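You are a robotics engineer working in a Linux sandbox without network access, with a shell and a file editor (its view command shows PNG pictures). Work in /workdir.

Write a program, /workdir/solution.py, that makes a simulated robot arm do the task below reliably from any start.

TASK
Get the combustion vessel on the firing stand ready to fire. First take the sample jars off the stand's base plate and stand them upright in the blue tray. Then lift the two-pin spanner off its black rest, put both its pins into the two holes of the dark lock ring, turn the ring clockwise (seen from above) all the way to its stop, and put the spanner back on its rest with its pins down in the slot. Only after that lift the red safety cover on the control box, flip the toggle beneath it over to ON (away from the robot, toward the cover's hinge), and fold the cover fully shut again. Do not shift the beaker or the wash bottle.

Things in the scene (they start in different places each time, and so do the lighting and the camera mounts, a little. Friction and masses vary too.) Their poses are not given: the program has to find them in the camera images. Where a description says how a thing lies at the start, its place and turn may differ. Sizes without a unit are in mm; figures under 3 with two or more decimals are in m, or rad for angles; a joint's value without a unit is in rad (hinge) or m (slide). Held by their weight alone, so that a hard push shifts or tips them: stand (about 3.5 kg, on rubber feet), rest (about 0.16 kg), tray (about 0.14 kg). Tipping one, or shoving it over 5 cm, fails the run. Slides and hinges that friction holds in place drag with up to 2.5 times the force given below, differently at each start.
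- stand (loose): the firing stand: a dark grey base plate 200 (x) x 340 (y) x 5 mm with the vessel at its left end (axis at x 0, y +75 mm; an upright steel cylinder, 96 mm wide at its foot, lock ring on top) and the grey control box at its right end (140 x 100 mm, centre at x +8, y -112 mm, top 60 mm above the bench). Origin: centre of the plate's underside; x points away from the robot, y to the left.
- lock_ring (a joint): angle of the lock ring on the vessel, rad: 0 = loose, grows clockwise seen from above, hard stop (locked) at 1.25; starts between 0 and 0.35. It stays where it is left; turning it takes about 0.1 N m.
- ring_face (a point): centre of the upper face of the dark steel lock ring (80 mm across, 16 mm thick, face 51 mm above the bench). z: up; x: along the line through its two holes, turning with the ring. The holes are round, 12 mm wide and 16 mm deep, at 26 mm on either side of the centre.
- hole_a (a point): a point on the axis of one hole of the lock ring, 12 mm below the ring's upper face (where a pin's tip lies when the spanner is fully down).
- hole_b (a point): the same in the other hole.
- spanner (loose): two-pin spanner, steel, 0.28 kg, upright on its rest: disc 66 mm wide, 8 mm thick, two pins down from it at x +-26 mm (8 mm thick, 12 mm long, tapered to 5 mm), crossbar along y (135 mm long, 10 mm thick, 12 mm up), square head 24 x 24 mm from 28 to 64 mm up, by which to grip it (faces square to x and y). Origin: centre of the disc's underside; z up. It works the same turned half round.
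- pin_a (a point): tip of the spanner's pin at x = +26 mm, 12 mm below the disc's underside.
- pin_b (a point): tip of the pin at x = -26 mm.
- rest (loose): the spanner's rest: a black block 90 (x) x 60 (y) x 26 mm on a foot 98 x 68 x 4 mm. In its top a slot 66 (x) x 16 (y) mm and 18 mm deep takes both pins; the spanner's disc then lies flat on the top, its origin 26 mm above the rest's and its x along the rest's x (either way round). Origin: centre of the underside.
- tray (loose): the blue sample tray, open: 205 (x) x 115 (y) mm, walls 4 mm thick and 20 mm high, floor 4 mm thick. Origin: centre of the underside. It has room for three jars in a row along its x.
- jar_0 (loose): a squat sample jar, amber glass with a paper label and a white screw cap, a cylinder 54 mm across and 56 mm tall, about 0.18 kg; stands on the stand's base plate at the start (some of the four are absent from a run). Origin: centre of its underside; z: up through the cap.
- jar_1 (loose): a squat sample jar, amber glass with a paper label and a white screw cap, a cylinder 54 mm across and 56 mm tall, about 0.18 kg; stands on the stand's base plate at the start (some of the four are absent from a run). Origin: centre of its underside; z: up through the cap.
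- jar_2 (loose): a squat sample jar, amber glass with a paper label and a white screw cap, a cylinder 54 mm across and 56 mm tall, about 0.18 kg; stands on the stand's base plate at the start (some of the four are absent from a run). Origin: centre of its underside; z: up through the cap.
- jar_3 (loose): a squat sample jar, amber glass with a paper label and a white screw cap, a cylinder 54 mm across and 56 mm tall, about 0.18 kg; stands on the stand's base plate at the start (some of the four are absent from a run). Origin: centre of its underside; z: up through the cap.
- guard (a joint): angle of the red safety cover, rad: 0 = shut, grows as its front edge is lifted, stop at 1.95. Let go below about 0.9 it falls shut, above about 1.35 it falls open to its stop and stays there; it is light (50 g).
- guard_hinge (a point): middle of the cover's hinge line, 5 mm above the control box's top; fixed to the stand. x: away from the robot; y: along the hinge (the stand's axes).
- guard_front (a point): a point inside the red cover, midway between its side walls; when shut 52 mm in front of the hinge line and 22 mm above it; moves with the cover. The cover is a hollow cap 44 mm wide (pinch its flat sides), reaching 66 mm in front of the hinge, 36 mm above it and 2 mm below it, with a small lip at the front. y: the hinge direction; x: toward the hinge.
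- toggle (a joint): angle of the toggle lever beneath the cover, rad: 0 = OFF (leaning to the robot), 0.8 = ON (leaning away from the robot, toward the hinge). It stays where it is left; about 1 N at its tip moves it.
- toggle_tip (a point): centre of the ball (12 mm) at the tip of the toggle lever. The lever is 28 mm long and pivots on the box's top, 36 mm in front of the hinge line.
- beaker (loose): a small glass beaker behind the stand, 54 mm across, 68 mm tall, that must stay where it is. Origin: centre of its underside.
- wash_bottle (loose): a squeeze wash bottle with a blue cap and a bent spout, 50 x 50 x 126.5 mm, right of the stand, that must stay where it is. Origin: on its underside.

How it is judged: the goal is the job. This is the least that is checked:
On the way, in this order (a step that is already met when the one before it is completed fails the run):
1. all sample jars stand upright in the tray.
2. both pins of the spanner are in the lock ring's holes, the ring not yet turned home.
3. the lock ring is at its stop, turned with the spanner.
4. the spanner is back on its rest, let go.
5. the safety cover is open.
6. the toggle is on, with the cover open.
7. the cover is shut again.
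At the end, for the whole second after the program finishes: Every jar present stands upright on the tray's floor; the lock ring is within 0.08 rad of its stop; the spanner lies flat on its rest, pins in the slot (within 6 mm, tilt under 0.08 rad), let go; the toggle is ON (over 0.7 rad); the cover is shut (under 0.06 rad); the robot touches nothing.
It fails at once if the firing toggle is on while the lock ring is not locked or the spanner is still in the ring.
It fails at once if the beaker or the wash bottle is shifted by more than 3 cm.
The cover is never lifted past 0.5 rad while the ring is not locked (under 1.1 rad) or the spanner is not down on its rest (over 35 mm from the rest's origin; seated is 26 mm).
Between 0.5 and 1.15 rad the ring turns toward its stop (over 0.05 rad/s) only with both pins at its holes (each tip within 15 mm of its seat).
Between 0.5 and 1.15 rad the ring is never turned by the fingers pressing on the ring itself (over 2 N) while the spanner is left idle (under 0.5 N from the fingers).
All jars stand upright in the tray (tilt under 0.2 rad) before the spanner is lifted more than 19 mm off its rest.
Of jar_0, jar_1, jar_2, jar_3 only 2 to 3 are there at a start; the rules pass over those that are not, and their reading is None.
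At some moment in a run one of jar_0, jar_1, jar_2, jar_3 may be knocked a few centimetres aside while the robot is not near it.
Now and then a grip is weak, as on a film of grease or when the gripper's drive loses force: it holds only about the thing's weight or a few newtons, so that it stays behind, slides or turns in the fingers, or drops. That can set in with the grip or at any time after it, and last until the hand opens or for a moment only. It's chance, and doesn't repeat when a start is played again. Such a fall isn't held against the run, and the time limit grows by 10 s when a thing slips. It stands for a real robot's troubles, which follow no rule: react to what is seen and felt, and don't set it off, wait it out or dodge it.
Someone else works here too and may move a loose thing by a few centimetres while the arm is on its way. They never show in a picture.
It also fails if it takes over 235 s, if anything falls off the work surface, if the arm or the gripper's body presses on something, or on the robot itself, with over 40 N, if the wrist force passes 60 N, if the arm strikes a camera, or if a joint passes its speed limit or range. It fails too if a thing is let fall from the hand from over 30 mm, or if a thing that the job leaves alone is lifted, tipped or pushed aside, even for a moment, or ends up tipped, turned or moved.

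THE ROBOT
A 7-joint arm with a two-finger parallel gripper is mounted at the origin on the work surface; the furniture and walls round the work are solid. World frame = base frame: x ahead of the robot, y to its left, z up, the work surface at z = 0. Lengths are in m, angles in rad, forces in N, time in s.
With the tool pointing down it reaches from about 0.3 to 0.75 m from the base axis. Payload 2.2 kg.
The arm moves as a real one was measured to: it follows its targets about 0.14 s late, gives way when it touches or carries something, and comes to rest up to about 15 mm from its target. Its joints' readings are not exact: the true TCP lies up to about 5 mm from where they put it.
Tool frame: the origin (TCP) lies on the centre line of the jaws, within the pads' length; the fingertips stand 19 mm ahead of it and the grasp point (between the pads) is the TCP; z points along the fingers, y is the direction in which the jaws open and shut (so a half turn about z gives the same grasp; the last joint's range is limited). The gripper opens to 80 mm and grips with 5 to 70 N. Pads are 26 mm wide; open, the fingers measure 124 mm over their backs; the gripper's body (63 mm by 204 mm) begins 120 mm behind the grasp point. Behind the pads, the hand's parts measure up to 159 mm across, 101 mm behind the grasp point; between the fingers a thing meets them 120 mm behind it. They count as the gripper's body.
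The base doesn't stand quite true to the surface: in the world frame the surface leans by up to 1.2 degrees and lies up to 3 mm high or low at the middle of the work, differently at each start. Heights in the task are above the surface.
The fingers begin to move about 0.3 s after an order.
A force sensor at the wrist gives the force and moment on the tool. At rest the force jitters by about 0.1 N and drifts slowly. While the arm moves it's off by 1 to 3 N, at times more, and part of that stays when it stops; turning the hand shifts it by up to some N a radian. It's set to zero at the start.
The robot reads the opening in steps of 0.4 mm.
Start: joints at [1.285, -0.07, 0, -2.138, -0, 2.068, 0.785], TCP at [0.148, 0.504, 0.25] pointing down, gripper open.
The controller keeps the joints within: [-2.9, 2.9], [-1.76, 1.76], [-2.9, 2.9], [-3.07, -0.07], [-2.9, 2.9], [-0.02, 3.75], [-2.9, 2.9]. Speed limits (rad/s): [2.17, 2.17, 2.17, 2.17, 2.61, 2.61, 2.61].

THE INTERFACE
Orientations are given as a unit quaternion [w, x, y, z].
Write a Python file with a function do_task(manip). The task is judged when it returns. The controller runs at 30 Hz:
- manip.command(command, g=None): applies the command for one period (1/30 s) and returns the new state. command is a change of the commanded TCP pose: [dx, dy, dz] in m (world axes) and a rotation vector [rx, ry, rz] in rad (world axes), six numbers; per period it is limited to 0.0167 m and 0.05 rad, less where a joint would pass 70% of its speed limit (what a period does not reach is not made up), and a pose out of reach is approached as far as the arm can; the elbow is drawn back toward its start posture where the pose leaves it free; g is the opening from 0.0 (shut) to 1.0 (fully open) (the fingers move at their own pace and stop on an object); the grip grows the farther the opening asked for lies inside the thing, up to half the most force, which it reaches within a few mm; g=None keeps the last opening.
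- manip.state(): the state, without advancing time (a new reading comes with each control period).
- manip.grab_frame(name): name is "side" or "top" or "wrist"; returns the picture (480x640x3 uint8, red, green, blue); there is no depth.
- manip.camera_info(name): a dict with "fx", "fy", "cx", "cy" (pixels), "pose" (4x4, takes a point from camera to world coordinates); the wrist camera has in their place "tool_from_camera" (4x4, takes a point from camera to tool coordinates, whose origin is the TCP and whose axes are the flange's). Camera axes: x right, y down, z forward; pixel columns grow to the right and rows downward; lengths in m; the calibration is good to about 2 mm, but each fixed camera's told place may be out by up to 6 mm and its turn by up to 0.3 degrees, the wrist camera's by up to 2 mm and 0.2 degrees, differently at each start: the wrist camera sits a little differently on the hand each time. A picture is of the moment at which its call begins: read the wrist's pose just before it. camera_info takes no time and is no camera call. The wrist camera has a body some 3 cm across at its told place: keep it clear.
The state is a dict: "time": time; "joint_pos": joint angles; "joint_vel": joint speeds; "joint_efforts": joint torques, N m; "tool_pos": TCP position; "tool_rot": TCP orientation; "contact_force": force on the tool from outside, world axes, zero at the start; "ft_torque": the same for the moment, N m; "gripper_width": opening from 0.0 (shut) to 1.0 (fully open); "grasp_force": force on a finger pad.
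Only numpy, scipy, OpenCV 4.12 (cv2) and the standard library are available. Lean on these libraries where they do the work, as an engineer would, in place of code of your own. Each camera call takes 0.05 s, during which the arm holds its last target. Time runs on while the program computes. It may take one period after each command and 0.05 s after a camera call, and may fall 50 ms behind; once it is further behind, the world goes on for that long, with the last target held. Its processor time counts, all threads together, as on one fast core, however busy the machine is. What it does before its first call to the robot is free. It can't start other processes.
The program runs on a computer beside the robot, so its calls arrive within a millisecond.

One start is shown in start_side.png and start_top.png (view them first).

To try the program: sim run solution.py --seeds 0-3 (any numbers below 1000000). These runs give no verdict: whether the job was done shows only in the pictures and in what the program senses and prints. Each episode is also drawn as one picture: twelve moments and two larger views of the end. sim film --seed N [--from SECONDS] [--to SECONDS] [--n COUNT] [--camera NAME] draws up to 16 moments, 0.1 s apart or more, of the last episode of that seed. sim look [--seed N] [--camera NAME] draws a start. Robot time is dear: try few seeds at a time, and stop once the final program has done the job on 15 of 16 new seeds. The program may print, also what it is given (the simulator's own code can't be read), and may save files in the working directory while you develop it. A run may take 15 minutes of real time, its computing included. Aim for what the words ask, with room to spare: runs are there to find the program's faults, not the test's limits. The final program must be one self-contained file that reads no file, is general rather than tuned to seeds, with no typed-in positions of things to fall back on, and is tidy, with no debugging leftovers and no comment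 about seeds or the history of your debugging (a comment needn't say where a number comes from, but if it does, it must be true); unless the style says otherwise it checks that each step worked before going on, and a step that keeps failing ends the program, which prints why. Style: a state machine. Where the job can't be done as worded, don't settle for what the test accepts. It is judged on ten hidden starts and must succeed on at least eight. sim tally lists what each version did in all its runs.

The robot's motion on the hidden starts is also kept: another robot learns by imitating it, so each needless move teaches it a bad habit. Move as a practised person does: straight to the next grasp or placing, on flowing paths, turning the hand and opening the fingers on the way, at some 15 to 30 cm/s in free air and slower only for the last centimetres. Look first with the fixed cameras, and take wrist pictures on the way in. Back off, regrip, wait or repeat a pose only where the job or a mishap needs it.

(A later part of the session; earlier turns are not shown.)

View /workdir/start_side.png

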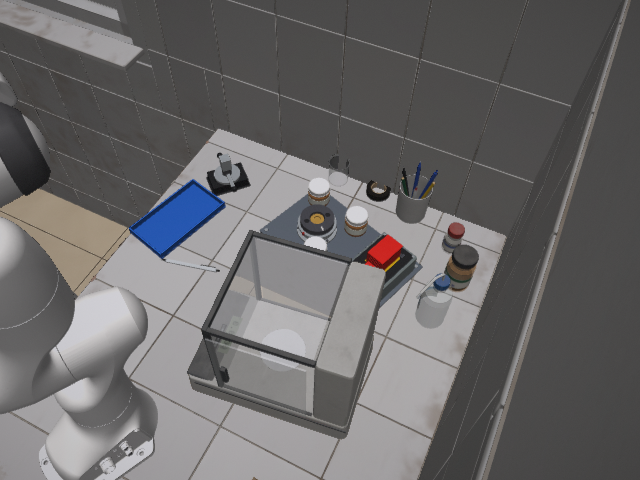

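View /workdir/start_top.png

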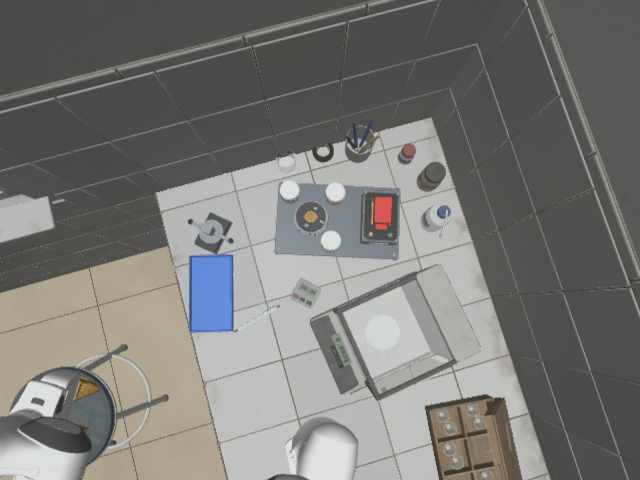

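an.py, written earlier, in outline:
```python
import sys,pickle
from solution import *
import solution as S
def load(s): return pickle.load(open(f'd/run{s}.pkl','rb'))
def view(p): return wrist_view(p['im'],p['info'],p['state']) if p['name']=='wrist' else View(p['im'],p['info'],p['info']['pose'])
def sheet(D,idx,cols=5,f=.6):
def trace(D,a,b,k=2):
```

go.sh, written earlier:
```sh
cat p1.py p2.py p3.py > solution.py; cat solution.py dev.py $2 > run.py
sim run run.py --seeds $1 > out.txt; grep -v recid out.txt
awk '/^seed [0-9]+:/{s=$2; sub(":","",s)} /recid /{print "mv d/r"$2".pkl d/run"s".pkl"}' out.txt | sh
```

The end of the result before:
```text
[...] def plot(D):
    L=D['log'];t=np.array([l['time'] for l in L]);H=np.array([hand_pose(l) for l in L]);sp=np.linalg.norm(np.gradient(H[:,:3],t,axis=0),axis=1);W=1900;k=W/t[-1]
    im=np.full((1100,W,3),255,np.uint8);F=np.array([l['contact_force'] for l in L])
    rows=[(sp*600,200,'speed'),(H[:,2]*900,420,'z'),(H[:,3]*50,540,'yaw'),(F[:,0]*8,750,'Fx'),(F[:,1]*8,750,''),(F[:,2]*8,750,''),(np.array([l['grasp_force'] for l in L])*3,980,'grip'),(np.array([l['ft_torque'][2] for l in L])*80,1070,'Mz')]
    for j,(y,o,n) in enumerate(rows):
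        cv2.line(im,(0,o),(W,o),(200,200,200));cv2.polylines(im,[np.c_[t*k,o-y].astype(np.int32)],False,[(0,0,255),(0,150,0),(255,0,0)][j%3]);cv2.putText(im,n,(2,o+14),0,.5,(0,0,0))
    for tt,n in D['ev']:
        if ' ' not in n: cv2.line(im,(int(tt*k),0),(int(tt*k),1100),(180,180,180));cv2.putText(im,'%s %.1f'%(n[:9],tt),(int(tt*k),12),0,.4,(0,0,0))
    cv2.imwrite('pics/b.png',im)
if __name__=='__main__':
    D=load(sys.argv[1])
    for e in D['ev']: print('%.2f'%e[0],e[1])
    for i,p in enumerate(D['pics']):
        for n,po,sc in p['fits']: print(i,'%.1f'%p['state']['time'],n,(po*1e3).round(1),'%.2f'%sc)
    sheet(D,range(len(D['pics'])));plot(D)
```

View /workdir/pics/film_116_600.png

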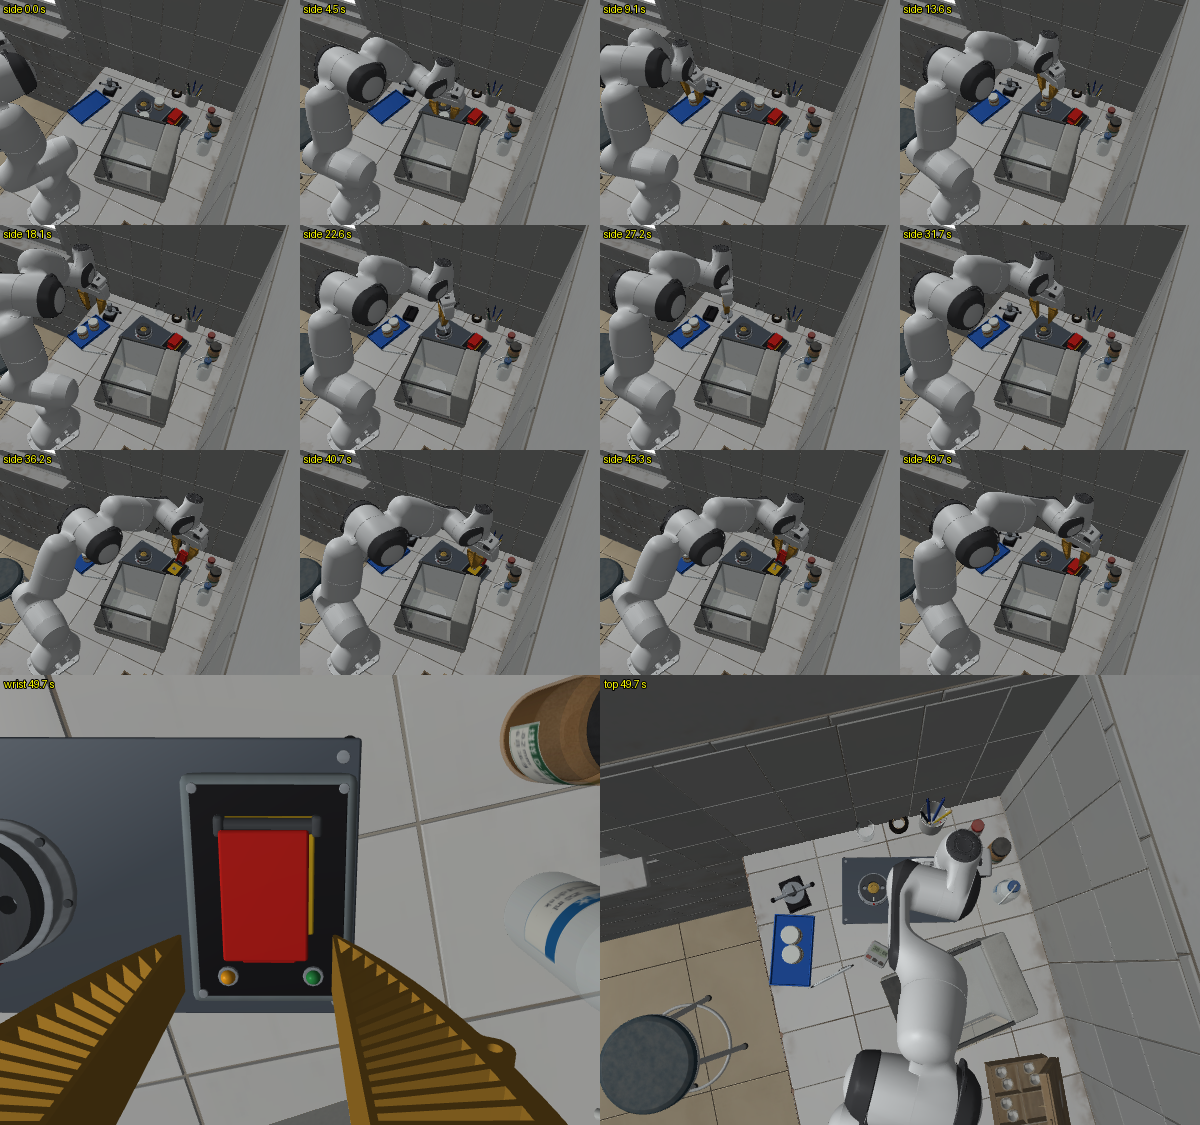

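View /workdir/pics/part_1_600.png

```bash
cd /workdir && sh go.sh 600 && python3 an.py 600 | tail -40 && python3 -c "
from an import *
D=load(600); trace(D,36,44.5,2); n=len(D['pics']); sheet(D,range(n-12,n-3),3,.9)"; grep -n "def see_cover" -A22 p3.py; grep -n "def see_toggle" -A22 p3.py; grep -n TOGGLE p1.py p2.py p3.py
```

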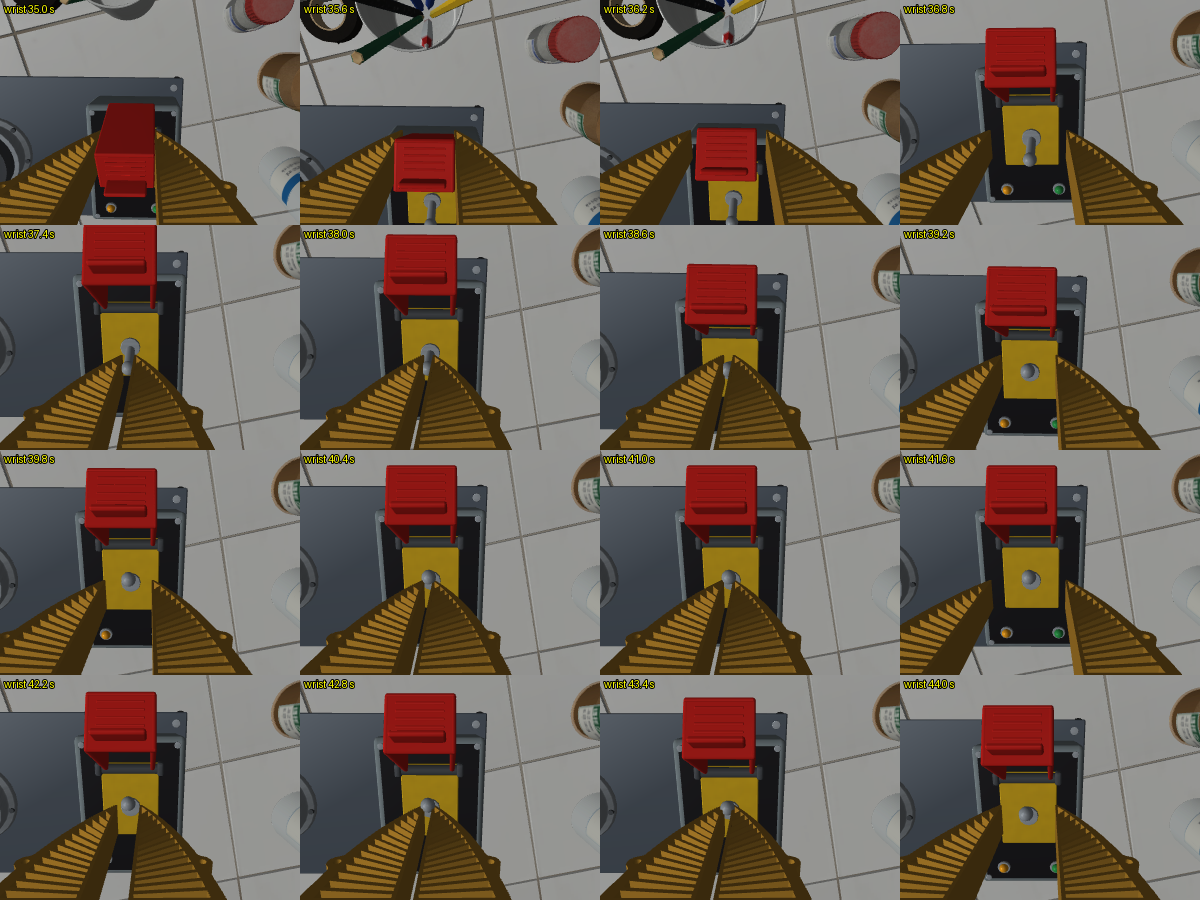

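```text
seed 600: ran (52.35 s, 0.55 s of it while the program computed)
  peaks (forces smoothed over 0.04 s; joint_speed as a share of its limit): {'wrist_N': 9.65, 'joint_speed': 0.44}; upsets: ['jar_2 knocked at 18.4 s']
  printed:
    39.3 s, release_toggle: the toggle is not seen to be on
    40.8 s, flip_toggle: the fingers did not close on the thing
    41.5 s, release_toggle: the toggle is not seen to be on
    43.0 s, flip_toggle: the fingers did not close on the thing
    43.7 s, release_toggle: the toggle is not seen to be on
    50.8 s: ready to fire
    end 50.9
seed 600 drawn, picture: /workdir/pics/film_117_600.png
1 run
17 28.2 REST [563.8 283.4  -5.9 422.5   0.    0. ] 0.96
18 29.8 SPANNER [564.4 282.8  19.9 419.7   0.    0. ] 1.00
19 31.7 RING [  581.1    50.7    46.5 -1531.9     0.      0. ] 0.91
19 31.7 RING [  580.7    50.5    44.8 -1532.      0.      0. ] 0.90
19 31.7 COVER [ 636.9 -135.4   58.8   22.3    0.     0. ] 0.00
19 31.7 COVER [ 642.9 -114.4   58.8 -277.7    0.     0. ] 0.00
20 32.3 RING [  580.6    51.9    46.5 -1534.      0.      0. ] 0.98
20 32.3 COVER [ 636.6 -134.    57.9   37.3    0.     0. ] 0.90
21 32.7 RING [  580.5    52.2    46.5 -1536.      0.      0. ] 0.84
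21 32.7 COVER [ 635.6 -132.9   62.1   37.8    0.     0. ] 0.89
22 36.6 COVER [ 636.4 -133.2   62.4   37.8 1968.2    0. ] 0.95
23 39.3 TOGGLE [ 599.6 -134.3   57.1   37.8 -400.     0. ] 0.00
23 39.3 TOGGLE [ 599.6 -134.3   57.1   37.8 -133.3    0. ] 0.00
23 39.3 TOGGLE [ 599.6 -134.3   57.1   37.8  133.3    0. ] 0.00
23 39.3 TOGGLE [ 599.6 -134.3   57.1   37.8  416.1    0. ] 0.38
24 39.3 COVER [ 635.8 -132.9   62.    37.8 1972.8    0. ] 0.70
25 41.5 TOGGLE [ 599.6 -134.3   57.1   37.8 -400.     0. ] 0.00
25 41.5 TOGGLE [ 599.6 -134.3   57.1   37.8 -133.3    0. ] 0.00
25 41.5 TOGGLE [ 599.6 -134.3   57.1   37.8  133.3    0. ] 0.00
25 41.5 TOGGLE [ 599.6 -133.8   57.1   37.8  411.2    0. ] 0.29
26 41.5 COVER [ 638.2 -132.8   59.5   37.8 1924.5    0. ] 0.80
27 43.7 TOGGLE [ 599.6 -134.3   57.1   37.8 -400.     0. ] 0.00
27 43.7 TOGGLE [ 599.6 -134.3   57.1   37.8 -133.3    0. ] 0.00
27 43.7 TOGGLE [ 599.6 -134.3   57.1   37.8  133.3    0. ] 0.00
27 43.7 TOGGLE [ 599.6 -133.9   57.1   37.8  402.9    0. ] 0.36
28 43.7 COVER [ 636.4 -132.8   61.2   37.8 1963.7    0. ] 0.69
29 46.3 TOGGLE [ 599.6 -134.3   57.1   37.8 -400.     0. ] 0.00
29 46.3 TOGGLE [ 599.6 -134.3   57.1   37.8 -133.3    0. ] 0.00
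29 46.3 TOGGLE [ 599.6 -134.3   57.1   37.8  133.3    0. ] 0.00
29 46.3 TOGGLE [ 599.6 -134.2   57.1   37.8  408.2    0. ] 0.42
30 50.8 COVER [ 635.4 -132.9   58.4   37.8  106.4    0. ] 0.99
31 50.8 TRAY [396.  288.1 -30.  -24.7   0.    0. ] 1.00
31 50.8 CAP [438.4 288.  -26.    0.    0.    0. ] 1.00
31 50.8 CAP [382.7 281.8 -26.    0.    0.    0. ] 1.00
31 50.8 CAP [440.6 351.5 -26.    0.    0.    0. ] 0.50
31 50.8 CAP [270.  301.1 -26.    0.    0.    0. ] 0.38
31 50.8 CAP [493.2 362.5 -26.    0.    0.    0. ] 0.46
31 50.8 CAP [481.5 195.9 -26.    0.    0.    0. ] 0.54
31 50.8 CAP [378.2 196.2 -26.    0.    0.    0. ] 0.42
31 50.8 LOADED_REST [563.2 287.8 -24.7 419.1   0.    0. ] 1.00
36.02 open_cov 1 [ 674.1 -131.9  103.5   46.8  -16.5    7.5] [ 0.4  0.1 -0.4 -9.  16.5 -7.5] [ 0.8 -1.   0.3] -0.05 w43.6 g64.0 F4.4
36.09 open_cov 1 [ 673.7 -131.4  103.4   47.2  -15.3    8.7] [ 0.7 -0.5 -0.3 -9.4 15.3 -8.7] [-0.3  0.2 -0.5] -0.01 w46.8 g64.0 F0.0
36.16 flip_tog 0 [ 673.2 -130.3  103.1   48.   -13.1   10.5] [  1.   -1.6  -0.  -10.2  13.1 -10.5] [-0.   0.1 -0.1] -0.01 w52.7 g64.0 F0.0
36.23 flip_tog 0 [ 672.9 -129.7  103.    47.8  -11.8   11.2] [ -0.8  -2.3  -0.2  -9.9  11.8 -11.2] [ 0.1  0.4 -0.2] 0.02 w59.1 g64.0 F0.0
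36.29 flip_tog 0 [ 672.5 -130.3  103.    46.3  -10.2    9.8] [-5.1 -1.9 -0.6 -8.5 10.2 -9.8] [-0.2  0.2 -0.1] -0.00 w62.7 g64.0 F0.0
36.36 flip_tog 0 [ 671.9 -131.3  102.9   44.2   -8.4    7.8] [-11.9  -1.   -1.3  -6.4   8.4  -7.8] [-0.1  0.2 -0.1] -0.01 w63.8 g64.0 F0.0
36.42 flip_tog 0 [ 671.  -132.5  102.3   42.1   -6.4    6. ] [-20.5  -0.2  -1.7  -4.3   6.4  -6. ] [1.  0.3 0.3] 0.01 w63.8 g64.0 F0.0
36.49 flip_tog 0 [ 667.2 -133.3  100.2   40.4   -0.9    5.6] [-27.8   0.3  -0.8  -2.5   0.9  -5.6] [ 1.4 -0.3  0.4] -0.00 w63.8 g64.0 F0.0
36.56 flip_tog 0 [ 660.5 -134.    97.5   38.9    3.4    5. ] [-32.8   0.6   0.7  -1.1  -3.4  -5. ] [ 1.1  0.1 -0.8] 0.00 w63.8 g64.0 F0.0
36.67 flip_tog 0 [ 643.7 -134.7   95.4   35.7    5.6    3.2] [-30.8   0.8   1.2   2.2  -5.6  -3.2] [ 0.1 -0.3 -0.6] -0.01 w63.8 g7.5 F0.0
36.74 flip_tog 0 [ 633.4 -134.5   96.3   33.6    5.1    2.7] [-30.4   0.2  -0.7   4.2  -5.1  -2.7] [ 0.7  0.5 -0. ] -0.01 w63.8 g7.5 F0.0
36.81 flip_tog 0 [ 622.3 -134.3   96.9   31.5    2.5    1.6] [-27.1  -0.2  -2.2   6.4  -2.5  -1.6] [-0.2 -0.1  0.5] 0.01 w63.8 g7.5 F0.0
36.88 flip_tog 0 [ 611.3 -133.9   96.9   29.8    1.8    0.6] [-21.5  -0.7  -2.7   8.   -1.8  -0.6] [-1.  -0.1  0.5] -0.01 w63.8 g7.5 F0.0
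36.94 flip_tog 0 [ 602.6 -133.5   96.5   28.7    2.2    0.1] [-15.5  -1.2  -2.6   9.1  -2.2  -0.1] [-0.2 -0.1  0.5] 0.00 w63.8 g7.5 F0.0
37.01 flip_tog 0 [ 596.1 -133.4   95.7   27.6    1.7   -0.4] [-9.4 -1.4 -1.8 10.2 -1.7  0.4] [-0.5  0.5  0.1] 0.00 w60.7 g7.5 F0.0
37.08 flip_tog 0 [ 591.3 -133.6   94.5   27.2    1.3   -0.9] [-4.6 -1.2 -0.7 10.6 -1.3  0.9] [-0.5  0.3 -0.2] -0.01 w54.7 g7.5 F0.0
37.14 flip_tog 0 [ 588.2 -134.1   93.5   28.5    1.3   -0.8] [-1.5 -0.7  0.3  9.3 -1.3  0.8] [-0.6  0.2 -0.4] -0.00 w48.4 g7.5 F0.0
37.21 flip_tog 0 [ 586.7 -134.7   93.1   30.5    1.5   -0.6] [-0.1 -0.1  0.8  7.4 -1.5  0.6] [-0.8  0.1 -0.2] -0.00 w41.6 g7.5 F0.0
37.27 flip_tog 0 [ 586.7 -135.2   93.3   32.2    0.9   -0.6] [ 0.   0.4  0.6  5.6 -0.9  0.6] [-0.3 -0.1 -0.1] -0.00 w35.3 g7.5 F0.0
37.34 flip_tog 0 [ 587.  -135.1   93.6   33.7   -0.1   -0.6] [-0.3  0.3  0.3  4.1  0.1  0.6] [-0.1  0.1  0. ] -0.00 w28.5 g7.5 F0.0
37.41 flip_tog 0 [ 587.1 -134.7   93.8   35.2   -0.6   -0.4] [-0.5 -0.1  0.1  2.6  0.6  0.4] [ 0.   0.3 -0.2] -0.00 w21.8 g7.5 F0.0
37.48 flip_tog 0 [ 587.3 -134.5   94.    36.4   -0.9   -0.1] [-0.6 -0.3 -0.1  1.4  0.9  0.1] [-0.1  0.4 -0.2] 0.01 w15.5 g7.5 F0.0
37.54 flip_tog 1 [ 587.3 -134.6   94.1   37.4   -1.1   -0.4] [-0.6 -0.2 -0.2  0.4  1.1  0.4] [ 0.3 -1.  -0.2] -0.01 w9.9 g7.5 F1.5
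37.61 flip_tog 1 [ 587.3 -135.    94.1   37.6   -1.3   -0.7] [-0.5  0.2 -0.2  0.3  1.3  0.7] [ 0.1  0.4 -0.6] 0.00 w8.3 g7.5 F8.8
37.67 flip_tog 1 [ 587.3 -135.    94.1   38.1   -1.2   -0.8] [ 0.3  0.2 -0.2 -0.3  1.2  0.8] [ 0.2  0.1 -0.4] -0.01 w7.9 g7.5 F11.7
37.74 flip_tog 1 [ 587.3 -134.9   94.1   38.1   -1.3   -0.7] [ 2.1  0.2 -0.2 -0.2  1.3  0.7] [ 0.1 -0.1 -0.4] -0.01 w7.9 g7.5 F12.2
37.81 flip_tog 1 [ 587.3 -134.9   94.1   38.    -1.3   -0.6] [ 4.9  0.4 -0.2 -0.2  1.3  0.6] [-0.  -0.3 -0.3] -0.00 w7.9 g7.5 F12.3
37.88 flip_tog 1 [ 587.3 -134.9   94.1   38.4   -1.3   -0.6] [ 8.6  0.4 -0.2 -0.5  1.3  0.6] [-0.3 -0.7 -0.2] 0.00 w7.9 g7.5 F12.4
37.94 flip_tog 1 [ 587.5 -134.9   94.2   39.4   -1.6   -1.3] [12.7  0.6 -0.3 -1.6  1.6  1.3] [-1.4 -1.1 -1.9] -0.01 w7.9 g7.5 F12.4
38.01 flip_tog 1 [ 588.4 -134.8   94.6   40.8   -2.6   -2.2] [16.4  0.7 -0.7 -2.9  2.6  2.2] [-1.9 -1.3 -2.6] -0.02 w7.9 g7.5 F12.4
38.08 flip_tog 1 [ 590.5 -134.7   95.3   42.5   -2.7   -2.6] [18.8  0.8 -1.4 -4.7  2.7  2.6] [-2.8 -1.9 -1.6] -0.02 w7.9 g7.5 F12.4
38.14 flip_tog 1 [ 593.8 -134.6   96.1   44.2   -1.3   -2.3] [19.7  0.9 -2.2 -6.4  1.3  2.3] [-3.2 -1.5 -0.9] -0.01 w7.9 g7.5 F12.4
38.21 flip_tog 1 [ 598.1 -134.5   96.6   45.8   -0.2   -1.8] [18.8  0.9 -2.7 -8.   0.2  1.8] [-3.  -1.1 -0.5] -0.01 w7.9 g7.5 F12.4
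38.27 flip_tog 1 [ 602.6 -134.4   96.5   47.6   -0.    -1.5] [16.8  0.8 -2.6 -9.8  0.   1.5] [-3.1 -1.1 -0.4] -0.03 w7.9 g7.5 F12.4
38.34 flip_tog 1 [ 606.6 -134.3   95.8   49.2    0.2   -1.3] [ 14.4   0.8  -1.9 -11.4  -0.2   1.3] [-2.8 -1.1 -0.8] -0.01 w7.9 g7.5 F12.4
38.41 flip_tog 1 [ 609.4 -134.2   95.1   50.2    1.    -0.9] [ 12.1   0.8  -1.2 -12.4  -1.    0.9] [-3.3 -1.2 -0.7] -0.02 w7.9 g7.5 F12.4
38.48 flip_tog 1 [ 610.8 -134.2   94.5   51.     3.5   -0.3] [ 10.7   0.7  -0.6 -13.2  -3.5   0.3] [-5.7 -0.9  2.3] -0.00 w7.9 g7.5 F12.4
38.54 flip_tog 1 [ 610.8 -134.2   94.8   51.1    7.1    0.6] [ 10.7   0.7  -0.9 -13.3  -7.1  -0.6] [-4.3 -1.3 -2.1] 0.00 w7.9 g7.5 F12.4
38.61 flip_tog 1 [ 610.8 -134.2   94.6   51.2    8.4    0.8] [ 10.6   0.7  -0.8 -13.4  -8.4  -0.8] [-5.4 -1.1  0.1] 0.01 w7.9 g7.5 F12.4
38.67 release_ 1 [ 610.8 -134.2   94.7   51.2    8.7    0.9] [  0.    0.   -0.8 -13.4  -8.7  -0.9] [-5.  -1.2 -0.7] 0.01 w7.9 g64.0 F12.4
38.74 release_ 1 [ 610.5 -134.4   94.4   50.8    8.9    1. ] [  0.3   0.2  -0.6 -13.   -8.9  -1. ] [-2.6  0.9  2.3] -0.01 w7.9 g64.0 F12.3
38.81 release_ 1 [ 610.5 -134.3   94.5   50.9    7.3    0.6] [  0.4   0.1  -0.7 -13.1  -7.3  -0.6] [-2.   0.2  0.3] 0.01 w7.9 g64.0 F12.4
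38.88 release_ 1 [ 610.4 -134.3   94.5   50.8    5.5    0.2] [  0.4   0.2  -0.6 -13.   -5.5  -0.2] [-1.9  0.6  1.2] 0.00 w7.9 g64.0 F12.4
38.94 release_ 1 [ 610.4 -134.3   94.5   50.8    4.8   -0. ] [  0.5   0.2  -0.6 -13.   -4.8   0. ] [-1.7  0.3  0.7] -0.00 w7.9 g64.0 F12.4
39.01 release_ 1 [ 610.6 -134.3   94.5   50.9    3.9   -0.2] [  0.2   0.2  -0.6 -13.   -3.9   0.2] [-0.4  0.3 -0.5] -0.02 w11.1 g64.0 F0.1
39.08 release_ 1 [ 611.6 -134.5   94.8   51.     0.5   -1.1] [ -0.8   0.3  -0.9 -13.2  -0.5   1.1] [-0.   0.2 -0. ] 0.00 w17.1 g64.0 F0.0
39.14 release_ 1 [ 612.1 -134.5   94.9   51.1   -1.4   -1.5] [ -1.3   0.4  -1.  -13.2   1.4   1.5] [-0.1  0.3  0. ] 0.01 w23.4 g64.0 F0.0
39.21 release_ 1 [ 612.  -134.5   94.7   51.    -1.2   -1.4] [ -1.1   0.3  -0.8 -13.2   1.2   1.4] [-0.2  0.3 -0.2] 0.00 w30.1 g64.0 F0.0
39.27 release_ 1 [ 611.9 -134.5   94.6   50.9   -1.    -1.2] [ -1.    0.3  -0.7 -13.1   1.    1.2] [-0.3  0.2 -0.2] -0.01 w36.5 g64.0 F0.0
39.44 flip_tog 0 [ 611.8 -134.4   94.6   50.9   -1.    -1. ] [ -1.8   0.3   0.1 -13.1   1.    1. ] [-0.2  0.4 -0.2] 0.00 w53.1 g7.5 F0.0
39.51 flip_tog 0 [ 611.7 -134.5   94.6   50.8   -1.    -0.9] [ -3.4   0.3   0.2 -13.    1.    0.9] [-0.   0.2 -0.2] -0.01 w59.9 g7.5 F0.0
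39.58 flip_tog 0 [ 611.1 -134.6   94.7   50.4   -0.5   -0.8] [ -5.4   0.3   0.5 -12.6   0.5   0.8] [ 0.4  0.4 -0.2] -0.00 w63.0 g7.5 F0.0
39.64 flip_tog 0 [ 609.7 -134.6   94.7   49.7    0.6   -0.4] [ -6.9   0.3   0.8 -11.9  -0.6   0.4] [ 0.3 -0.  -0.3] 0.01 w63.8 g7.5 F0.0
39.71 flip_tog 0 [ 607.7 -134.6   94.8   48.1    1.2   -0. ] [ -7.5   0.3   1.  -10.2  -1.2   0. ] [-0.1  0.1 -0.3] -0.00 w62.7 g7.5 F0.0
39.77 flip_tog 0 [ 605.3 -134.6   95.1   45.9    1.1    0.1] [-6.9  0.2  0.9 -8.1 -1.1 -0.1] [-0.4 -0.  -0.1] 0.00 w57.9 g7.5 F0.0
39.84 flip_tog 0 [ 602.5 -134.5   95.5   44.     0.8    0.2] [-4.9  0.1  0.6 -6.2 -0.8 -0.2] [-0.1  0.5 -0.1] 0.01 w51.5 g7.5 F0.0
39.91 flip_tog 0 [ 599.8 -134.3   96.1   42.3    0.4    0.4] [-2.2 -0.1 -0.  -4.5 -0.4 -0.4] [-0.1  0.3 -0.6] 0.00 w45.2 g7.5 F0.0
39.98 flip_tog 0 [ 597.7 -134.1   96.8   40.9    0.     0.5] [-0.1 -0.3 -0.7 -3.1 -0.  -0.5] [-0.3  0.1 -0.1] 0.01 w38.5 g7.5 F0.0
40.04 flip_tog 0 [ 596.4 -134.    97.2   39.8   -0.5    0.5] [ 1.1 -0.4 -1.1 -1.9  0.5 -0.5] [-0.5  0.4 -0. ] -0.00 w31.7 g7.5 F0.0
40.11 flip_tog 0 [ 596.1 -134.    97.2   38.8   -0.9    0.4] [ 1.4 -0.4 -1.1 -1.   0.9 -0.4] [ 0.   0.2 -0.2] -0.01 w25.4 g7.5 F0.0
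40.17 flip_tog 0 [ 596.1 -134.    97.1   38.1   -0.9    0.4] [ 1.5 -0.4 -1.  -0.3  0.9 -0.4] [-0.3  0.3 -0.3] -0.00 w18.6 g7.5 F0.0
40.24 flip_tog 1 [ 596.2 -134.    97.2   37.8   -1.     0.3] [ 1.4 -0.4 -1.1  0.   1.  -0.3] [-0.2  0.3 -0.2] 0.01 w11.9 g7.5 F0.0
40.31 flip_tog 1 [ 596.2 -134.    97.1   37.7   -1.     0.4] [ 1.4 -0.4 -1.1  0.2  1.  -0.4] [-0.1  0.2 -0.3] 0.00 w8.7 g7.5 F0.0
40.38 flip_tog 1 [ 596.2 -134.    97.1   37.6   -1.     0.4] [ 1.4 -0.4 -1.1  0.2  1.  -0.4] [-0.2  0.  -0.3] 0.00 w7.9 g7.5 F0.0
40.44 flip_tog 1 [ 596.2 -134.    97.1   37.6   -1.1    0.4] [ 1.4 -0.4 -1.1  0.2  1.1 -0.4] [-0.1  0.1 -0.3] 0.01 w7.5 g7.5 F0.0
40.51 flip_tog 1 [ 596.1 -134.    97.1   37.5   -1.     0.4] [ 1.5 -0.3 -1.   0.3  1.  -0.4] [-0.   0.1 -0.2] -0.00 w7.5 g7.5 F0.0
40.58 flip_tog 1 [ 596.1 -134.    97.1   37.5   -1.1    0.5] [ 1.4 -0.4 -1.   0.3  1.1 -0.5] [-0.   0.2 -0.3] -0.02 w7.5 g7.5 F0.0
40.64 flip_tog 1 [ 596.1 -134.    97.1   37.4   -1.1    0.6] [ 1.4 -0.4 -1.   0.4  1.1 -0.6] [-0.   0.1 -0.2] 0.01 w7.5 g7.5 F0.0
40.71 flip_tog 1 [ 596.1 -134.    97.1   37.4   -1.1    0.7] [ 1.4 -0.4 -1.   0.4  1.1 -0.7] [-0.1  0.2 -0.4] -0.00 w7.5 g7.5 F0.0
40.77 flip_tog 1 [ 596.1 -134.    97.1   37.4   -1.1    0.8] [ 1.4 -0.4 -1.   0.4  1.1 -0.8] [-0.2  0.2 -0.2] -0.00 w7.5 g7.5 F0.0
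40.84 flip_tog 1 [ 596.1 -134.    97.1   37.3   -1.1    0.9] [ 1.5 -0.4 -1.   0.5  1.1 -0.9] [ 0.   0.1 -0.3] -0.01 w7.5 g7.5 F0.0
40.91 release_ 1 [ 596.2 -134.    97.1   37.3   -1.2    0.9] [ 1.4 -0.4 -0.   0.5  1.2 -0.9] [-0.2  0.1 -0.4] 0.01 w7.5 g64.0 F0.0
40.98 release_ 1 [ 596.1 -134.    97.1   37.3   -1.2    1. ] [ 1.4 -0.4 -0.   0.6  1.2 -1. ] [-0.2  0.1 -0.3] -0.01 w7.5 g64.0 F0.0
41.04 release_ 1 [ 596.1 -134.    97.1   37.2   -1.2    1.1] [ 1.4 -0.4 -0.   0.6  1.2 -1.1] [-0.1  0.  -0.3] 0.01 w7.5 g64.0 F0.0
41.11 release_ 1 [ 596.2 -133.9   97.1   37.2   -1.2    1.1] [ 1.4 -0.4 -0.   0.6  1.2 -1.1] [-0.1  0.2 -0.2] -0.01 w7.5 g64.0 F0.0
41.17 release_ 1 [ 596.2 -133.9   97.1   37.2   -1.3    1.2] [ 1.4 -0.5 -0.   0.6  1.3 -1.2] [-0.1  0.3 -0.2] -0.00 w8.7 g64.0 F0.0
41.24 release_ 1 [ 596.2 -133.9   97.1   37.2   -1.3    1.3] [ 1.4 -0.5 -0.   0.6  1.3 -1.3] [-0.2  0.2 -0.3] 0.00 w13.5 g64.0 F0.0
41.31 release_ 1 [ 596.2 -133.8   97.1   37.2   -1.3    1.4] [ 1.4 -0.6  0.   0.6  1.3 -1.4] [-0.2  0.3 -0.3] -0.01 w19.8 g64.0 F0.0
41.38 release_ 1 [ 596.2 -133.8   97.1   37.2   -1.3    1.5] [ 1.4 -0.6 -0.   0.6  1.3 -1.5] [-0.1  0.2 -0.3] -0.00 w26.6 g64.0 F0.0
41.44 release_ 1 [ 596.2 -133.8   97.1   37.2   -1.3    1.5] [ 1.4 -0.6 -0.   0.6  1.3 -1.5] [-0.1  0.2 -0.3] -0.01 w32.9 g64.0 F0.0
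41.61 flip_tog 0 [ 596.2 -133.8   97.1   37.1   -1.3    1.6] [ 1.4 -0.6 -0.   0.7  1.3 -1.6] [-0.3  0.2 -0.3] 0.00 w49.6 g7.5 F0.0
41.67 flip_tog 0 [ 596.2 -133.8   97.1   37.    -1.3    1.7] [ 1.4 -0.6 -0.2  0.8  1.3 -1.7] [-0.1  0.2 -0.3] -0.02 w56.3 g7.5 F0.0
41.74 flip_tog 0 [ 596.2 -133.9   97.1   37.    -1.3    1.6] [ 1.4 -0.5 -0.5  0.8  1.3 -1.6] [-0.2  0.  -0.2] -0.01 w61.9 g7.5 F0.0
41.81 flip_tog 0 [ 596.2 -133.8   97.1   37.    -1.4    1.7] [ 1.4 -0.5 -0.8  0.8  1.4 -1.7] [-0.2  0.2 -0.2] -0.01 w63.4 g7.5 F0.0
41.88 flip_tog 0 [ 596.2 -133.8   97.1   37.1   -1.3    1.6] [ 1.4 -0.5 -1.   0.7  1.3 -1.6] [-0.   0.1 -0.3] 0.01 w63.8 g7.5 F0.0
41.94 flip_tog 0 [ 596.1 -133.9   97.1   37.5   -1.2    1.2] [ 1.4 -0.4 -1.   0.3  1.2 -1.2] [ 0.1  0.2 -0.3] 0.01 w60.7 g7.5 F0.0
42.01 flip_tog 0 [ 596.1 -134.1   97.1   37.7   -1.1    0.6] [ 1.5 -0.3 -1.   0.1  1.1 -0.6] [-0.2  0.3 -0.3] 0.01 w54.7 g7.5 F0.0
42.08 flip_tog 0 [ 596.1 -134.1   97.1   37.8   -0.9    0.2] [ 1.5 -0.3 -1.  -0.   0.9 -0.2] [-0.2  0.1 -0.3] 0.01 w48.4 g7.5 F0.0
42.14 flip_tog 0 [ 596.1 -134.1   97.1   37.8   -0.9   -0.1] [ 1.5 -0.2 -1.  -0.   0.9  0.1] [-0.1  0.  -0.4] -0.00 w41.6 g7.5 F0.0
42.21 flip_tog 0 [ 596.2 -134.1   97.    37.9   -0.8   -0.1] [ 1.4 -0.3 -0.9 -0.1  0.8  0.1] [-0.3  0.3 -0.2] -0.02 w35.3 g7.5 F0.0
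42.27 flip_tog 0 [ 596.5 -134.1   96.8   37.9   -0.7   -0.2] [ 1.1 -0.2 -0.7 -0.1  0.7  0.2] [-0.1  0.2 -0.4] -0.01 w28.5 g7.5 F0.0
42.34 flip_tog 0 [ 597.  -134.2   96.4   37.9   -0.7   -0.2] [ 0.6 -0.1 -0.3 -0.1  0.7  0.2] [-0.2  0.4 -0.5] -0.01 w21.8 g7.5 F0.0
42.41 flip_tog 0 [ 597.5 -134.4   95.9   37.9   -0.6   -0.3] [ 0.1 -0.   0.2 -0.1  0.6  0.3] [-0.1  0.  -0.6] -0.01 w15.5 g7.5 F0.0
42.48 flip_tog 1 [ 597.9 -134.5   95.5   37.9   -0.4   -0.3] [-0.3  0.1  0.6 -0.1  0.4  0.3] [-0.1  0.2 -0.3] 0.01 w9.9 g7.5 F0.0
42.54 flip_tog 1 [ 598.2 -134.6   95.4   37.9   -0.4   -0.4] [-0.6  0.2  0.7 -0.1  0.4  0.4] [-0.3  0.  -0.2] -0.01 w7.9 g7.5 F0.4
42.61 flip_tog 1 [ 598.2 -134.7   95.4   37.8   -0.5   -0.5] [-0.6  0.3  0.7  0.   0.5  0.5] [-0.4  0.3 -0. ] -0.01 w7.5 g7.5 F0.8
42.67 flip_tog 1 [ 598.2 -134.6   95.4   37.8   -0.6   -0.5] [-0.6  0.2  0.7 -0.   0.6  0.5] [-0.5  0.4 -0. ] 0.01 w7.5 g7.5 F0.9
42.74 flip_tog 1 [ 598.2 -134.6   95.4   37.9   -0.6   -0.6] [-0.6  0.2  0.7 -0.1  0.6  0.6] [-0.6  0.2 -0.1] -0.01 w7.5 g7.5 F0.9
42.81 flip_tog 1 [ 598.2 -134.6   95.4   37.8   -0.6   -0.6] [-0.6  0.3  0.7 -0.   0.6  0.6] [-0.6  0.3 -0.1] -0.00 w7.5 g7.5 F0.9
42.88 flip_tog 1 [ 598.2 -134.6   95.4   37.8   -0.5   -0.5] [-0.6  0.3  0.7 -0.   0.5  0.5] [-0.5  0.2  0. ] 0.00 w7.5 g7.5 F0.9
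42.94 flip_tog 1 [ 598.2 -134.6   95.4   37.8   -0.5   -0.5] [-0.6  0.3  0.7 -0.   0.5  0.5] [-0.5  0.3 -0. ] 0.00 w7.5 g7.5 F0.9
43.01 flip_tog 1 [ 598.2 -134.6   95.4   37.8   -0.5   -0.5] [-0.6  0.2  0.7 -0.   0.5  0.5] [-0.5  0.3 -0. ] -0.00 w7.5 g7.5 F0.9
43.08 release_ 1 [ 598.2 -134.6   95.4   37.8   -0.5   -0.5] [-0.6  0.3 -0.  -0.   0.5  0.5] [-0.6  0.3 -0. ] 0.01 w7.5 g64.0 F0.9
43.14 release_ 1 [ 598.2 -134.6   95.4   37.8   -0.5   -0.5] [-0.6  0.2  0.   0.   0.5  0.5] [-0.4  0.3  0.1] -0.01 w7.5 g64.0 F0.9
43.21 release_ 1 [ 598.2 -134.6   95.3   37.8   -0.4   -0.5] [-0.6  0.2  0.1  0.   0.4  0.5] [-0.4  0.2  0.2] -0.01 w7.5 g64.0 F0.9
43.27 release_ 1 [ 598.2 -134.6   95.3   37.8   -0.4   -0.5] [-0.6  0.2  0.1  0.   0.4  0.5] [-0.4  0.2  0.3] -0.01 w7.5 g64.0 F0.9
43.34 release_ 1 [ 598.2 -134.6   95.3   37.8   -0.4   -0.5] [-0.6  0.2  0.1  0.   0.4  0.5] [-0.5  0.3  0.3] -0.00 w7.5 g64.0 F0.9
43.41 release_ 1 [ 598.2 -134.6   95.3   37.9   -0.3   -0.4] [-0.6  0.2  0.1 -0.   0.3  0.4] [-0.3  0.3 -0.2] 0.01 w10.7 g64.0 F0.0
43.48 release_ 1 [ 598.1 -134.6   95.2   37.8   -0.2   -0.3] [-0.5  0.2  0.2 -0.   0.2  0.3] [-0.2  0.2 -0.1] -0.01 w16.7 g64.0 F0.0
43.54 release_ 1 [ 598.1 -134.5   95.    37.8    0.1   -0.2] [-0.5  0.1  0.4 -0.  -0.1  0.2] [-0.1  0.3 -0.1] 0.00 w23.0 g64.0 F0.0
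43.61 release_ 1 [ 598.1 -134.5   95.    37.9    0.1   -0.2] [-0.5  0.1  0.4 -0.1 -0.1  0.2] [-0.2  0.2 -0.2] 0.00 w29.7 g64.0 F0.0
43.67 release_ 1 [ 598.1 -134.5   95.    37.9    0.1   -0.2] [-0.5  0.1  0.4 -0.1 -0.1  0.2] [-0.2  0.1 -0.1] -0.01 w36.5 g64.0 F0.0
43.84 flip_tog 0 [ 598.1 -134.5   95.    37.8    0.1   -0.2] [-0.5  0.2  0.1  0.  -0.1  0.2] [-0.1  0.2 -0.1] -0.00 w52.7 g7.5 F0.0
43.91 flip_tog 0 [ 598.  -134.5   94.9   37.8    0.3   -0.1] [-0.4  0.1  0.5  0.  -0.3  0.1] [-0.2  0.2 -0.2] 0.00 w59.5 g7.5 F0.0
43.98 flip_tog 0 [ 598.  -134.5   94.8   37.8    0.4   -0.1] [-0.4  0.1  0.9  0.  -0.4  0.1] [-0.2  0.2 -0.1] 0.00 w63.0 g7.5 F0.0
44.04 flip_tog 0 [ 598.  -134.4   94.8   37.9    0.4   -0. ] [-0.4  0.1  1.2 -0.1 -0.4  0. ] [-0.2  0.1 -0.2] -0.02 w63.8 g7.5 F0.0
44.11 flip_tog 0 [ 598.  -134.4   94.8   37.8    0.3   -0. ] [-0.4  0.1  1.3 -0.  -0.3  0. ] [-0.2  0.3 -0.2] -0.01 w62.7 g7.5 F0.0
44.17 flip_tog 0 [ 598.  -134.5   94.8   37.8    0.4    0. ] [-0.4  0.1  1.3  0.  -0.4 -0. ] [-0.3  0.3 -0.1] 0.00 w57.9 g7.5 F0.0
44.24 flip_tog 0 [ 598.  -134.5   94.8   37.7    0.3    0. ] [-0.4  0.1  1.3  0.1 -0.3 -0. ] [-0.2  0.2 -0.1] -0.01 w51.5 g7.5 F0.0
44.31 flip_tog 0 [ 598.1 -134.5   94.9   37.7    0.2    0. ] [-0.5  0.1  1.2  0.1 -0.2 -0. ] [-0.3  0.2 -0.1] -0.00 w45.2 g7.5 F0.0
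44.38 flip_tog 0 [ 598.2 -134.5   95.    37.7   -0.1   -0. ] [-0.6  0.2  1.1  0.1  0.1  0. ] [-0.3  0.2 -0.1] 0.01 w38.5 g7.5 F0.0
44.44 flip_tog 0 [ 598.3 -134.5   95.1   37.8   -0.3   -0.1] [-0.7  0.2  1.   0.   0.3  0.1] [-0.3  0.2 -0.1] -0.01 w31.7 g7.5 F0.0
193:    def see_cover(self, view):
194-        hinge = self.track(view, COVER, self.hinge)
195-        if hinge is not None:
196-            self.hinge = hinge
197-        return hinge is not None
198-
199:    def see_cover_angle(self, view, expected):
200-        best = Match(None, 0.0)
201-        for angle in (expected, COVER_STOP - expected, 0.4, 0.8, 1.2, 1.6):
202-            fit = view.refine(COVER, self.hinge + pose(pitch=angle), pose(0.001, 0.001, 0.001, pitch=0.2))
203-            best = best_of([best, fit])
204-            if best.score > 0.65:
205-                break
206-        if best.score > 0.45:
207-            self.cover = float(np.clip(best.pose[PITCH], 0.0, COVER_STOP))
208-        return best.score > 0.45
209-
210-    def see_toggle(self, view):
211-        upright = compose(self.hinge, pose(*TOGGLE_PIVOT))
212-        fits = [view.refine(TOGGLE, upright + pose(pitch=lean), pose(0.0003, 0.001, pitch=0.1), (7, 3))
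213-                for lean in np.linspace(-TOGGLE_TRAVEL / 2, TOGGLE_TRAVEL / 2, 4)]
214-        toggle, score = best_of(fits)
215-        self.toggle = TOGGLE_TRAVEL / 2 + (toggle[PITCH] if score > 0.4 else 0.0)
216-        return score > 0.4
217-
218-    def see_rest(self, view, loaded):
219-        """Measure the rest; when it is empty, its height stays as found with the spanner on it."""
220-        if loaded:
221-            rest = self.track(view, LOADED_REST, self.rest)
210:    def see_toggle(self, view):
211-        upright = compose(self.hinge, pose(*TOGGLE_PIVOT))
212-        fits = [view.refine(TOGGLE, upright + pose(pitch=lean), pose(0.0003, 0.001, pitch=0.1), (7, 3))
213-                for lean in np.linspace(-TOGGLE_TRAVEL / 2, TOGGLE_TRAVEL / 2, 4)]
214-        toggle, score = best_of(fits)
215-        self.toggle = TOGGLE_TRAVEL / 2 + (toggle[PITCH] if score > 0.4 else 0.0)
216-        return score > 0.4
217-
218-    def see_rest(self, view, loaded):
219-        """Measure the rest; when it is empty, its height stays as found with the spanner on it."""
220-        if loaded:
221-            rest = self.track(view, LOADED_REST, self.rest)
222-        else:
223-            rest = self.track(view, REST, self.rest, enough=0.78, height_error=0.001)
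224-        if rest is None:
225-            return False
226-        if loaded:
227-            self.rest = rest
228-            self.spanner = self.seat
229-        else:
230-            self.rest[LEVEL_AXES] = rest[LEVEL_AXES]
231-        return True
232-
p1.py:36:TOGGLE_PIVOT, TOGGLE_LENGTH, TOGGLE_BALL, TOGGLE_TRAVEL = (-0.036, 0.0, -0.005), 0.028, 0.012, 0.8
p1.py:174:TOGGLE = Model(whiteness, [ball(TOGGLE_BALL / 2, z=TOGGLE_LENGTH)])
p3.py:211:        upright = compose(self.hinge, pose(*TOGGLE_PIVOT))
p3.py:212:        fits = [view.refine(TOGGLE, upright + pose(pitch=lean), pose(0.0003, 0.001, pitch=0.1), (7, 3))
p3.py:213:                for lean in np.linspace(-TOGGLE_TRAVEL / 2, TOGGLE_TRAVEL / 2, 4)]
p3.py:215:        self.toggle = TOGGLE_TRAVEL / 2 + (toggle[PITCH] if score > 0.4 else 0.0)
```

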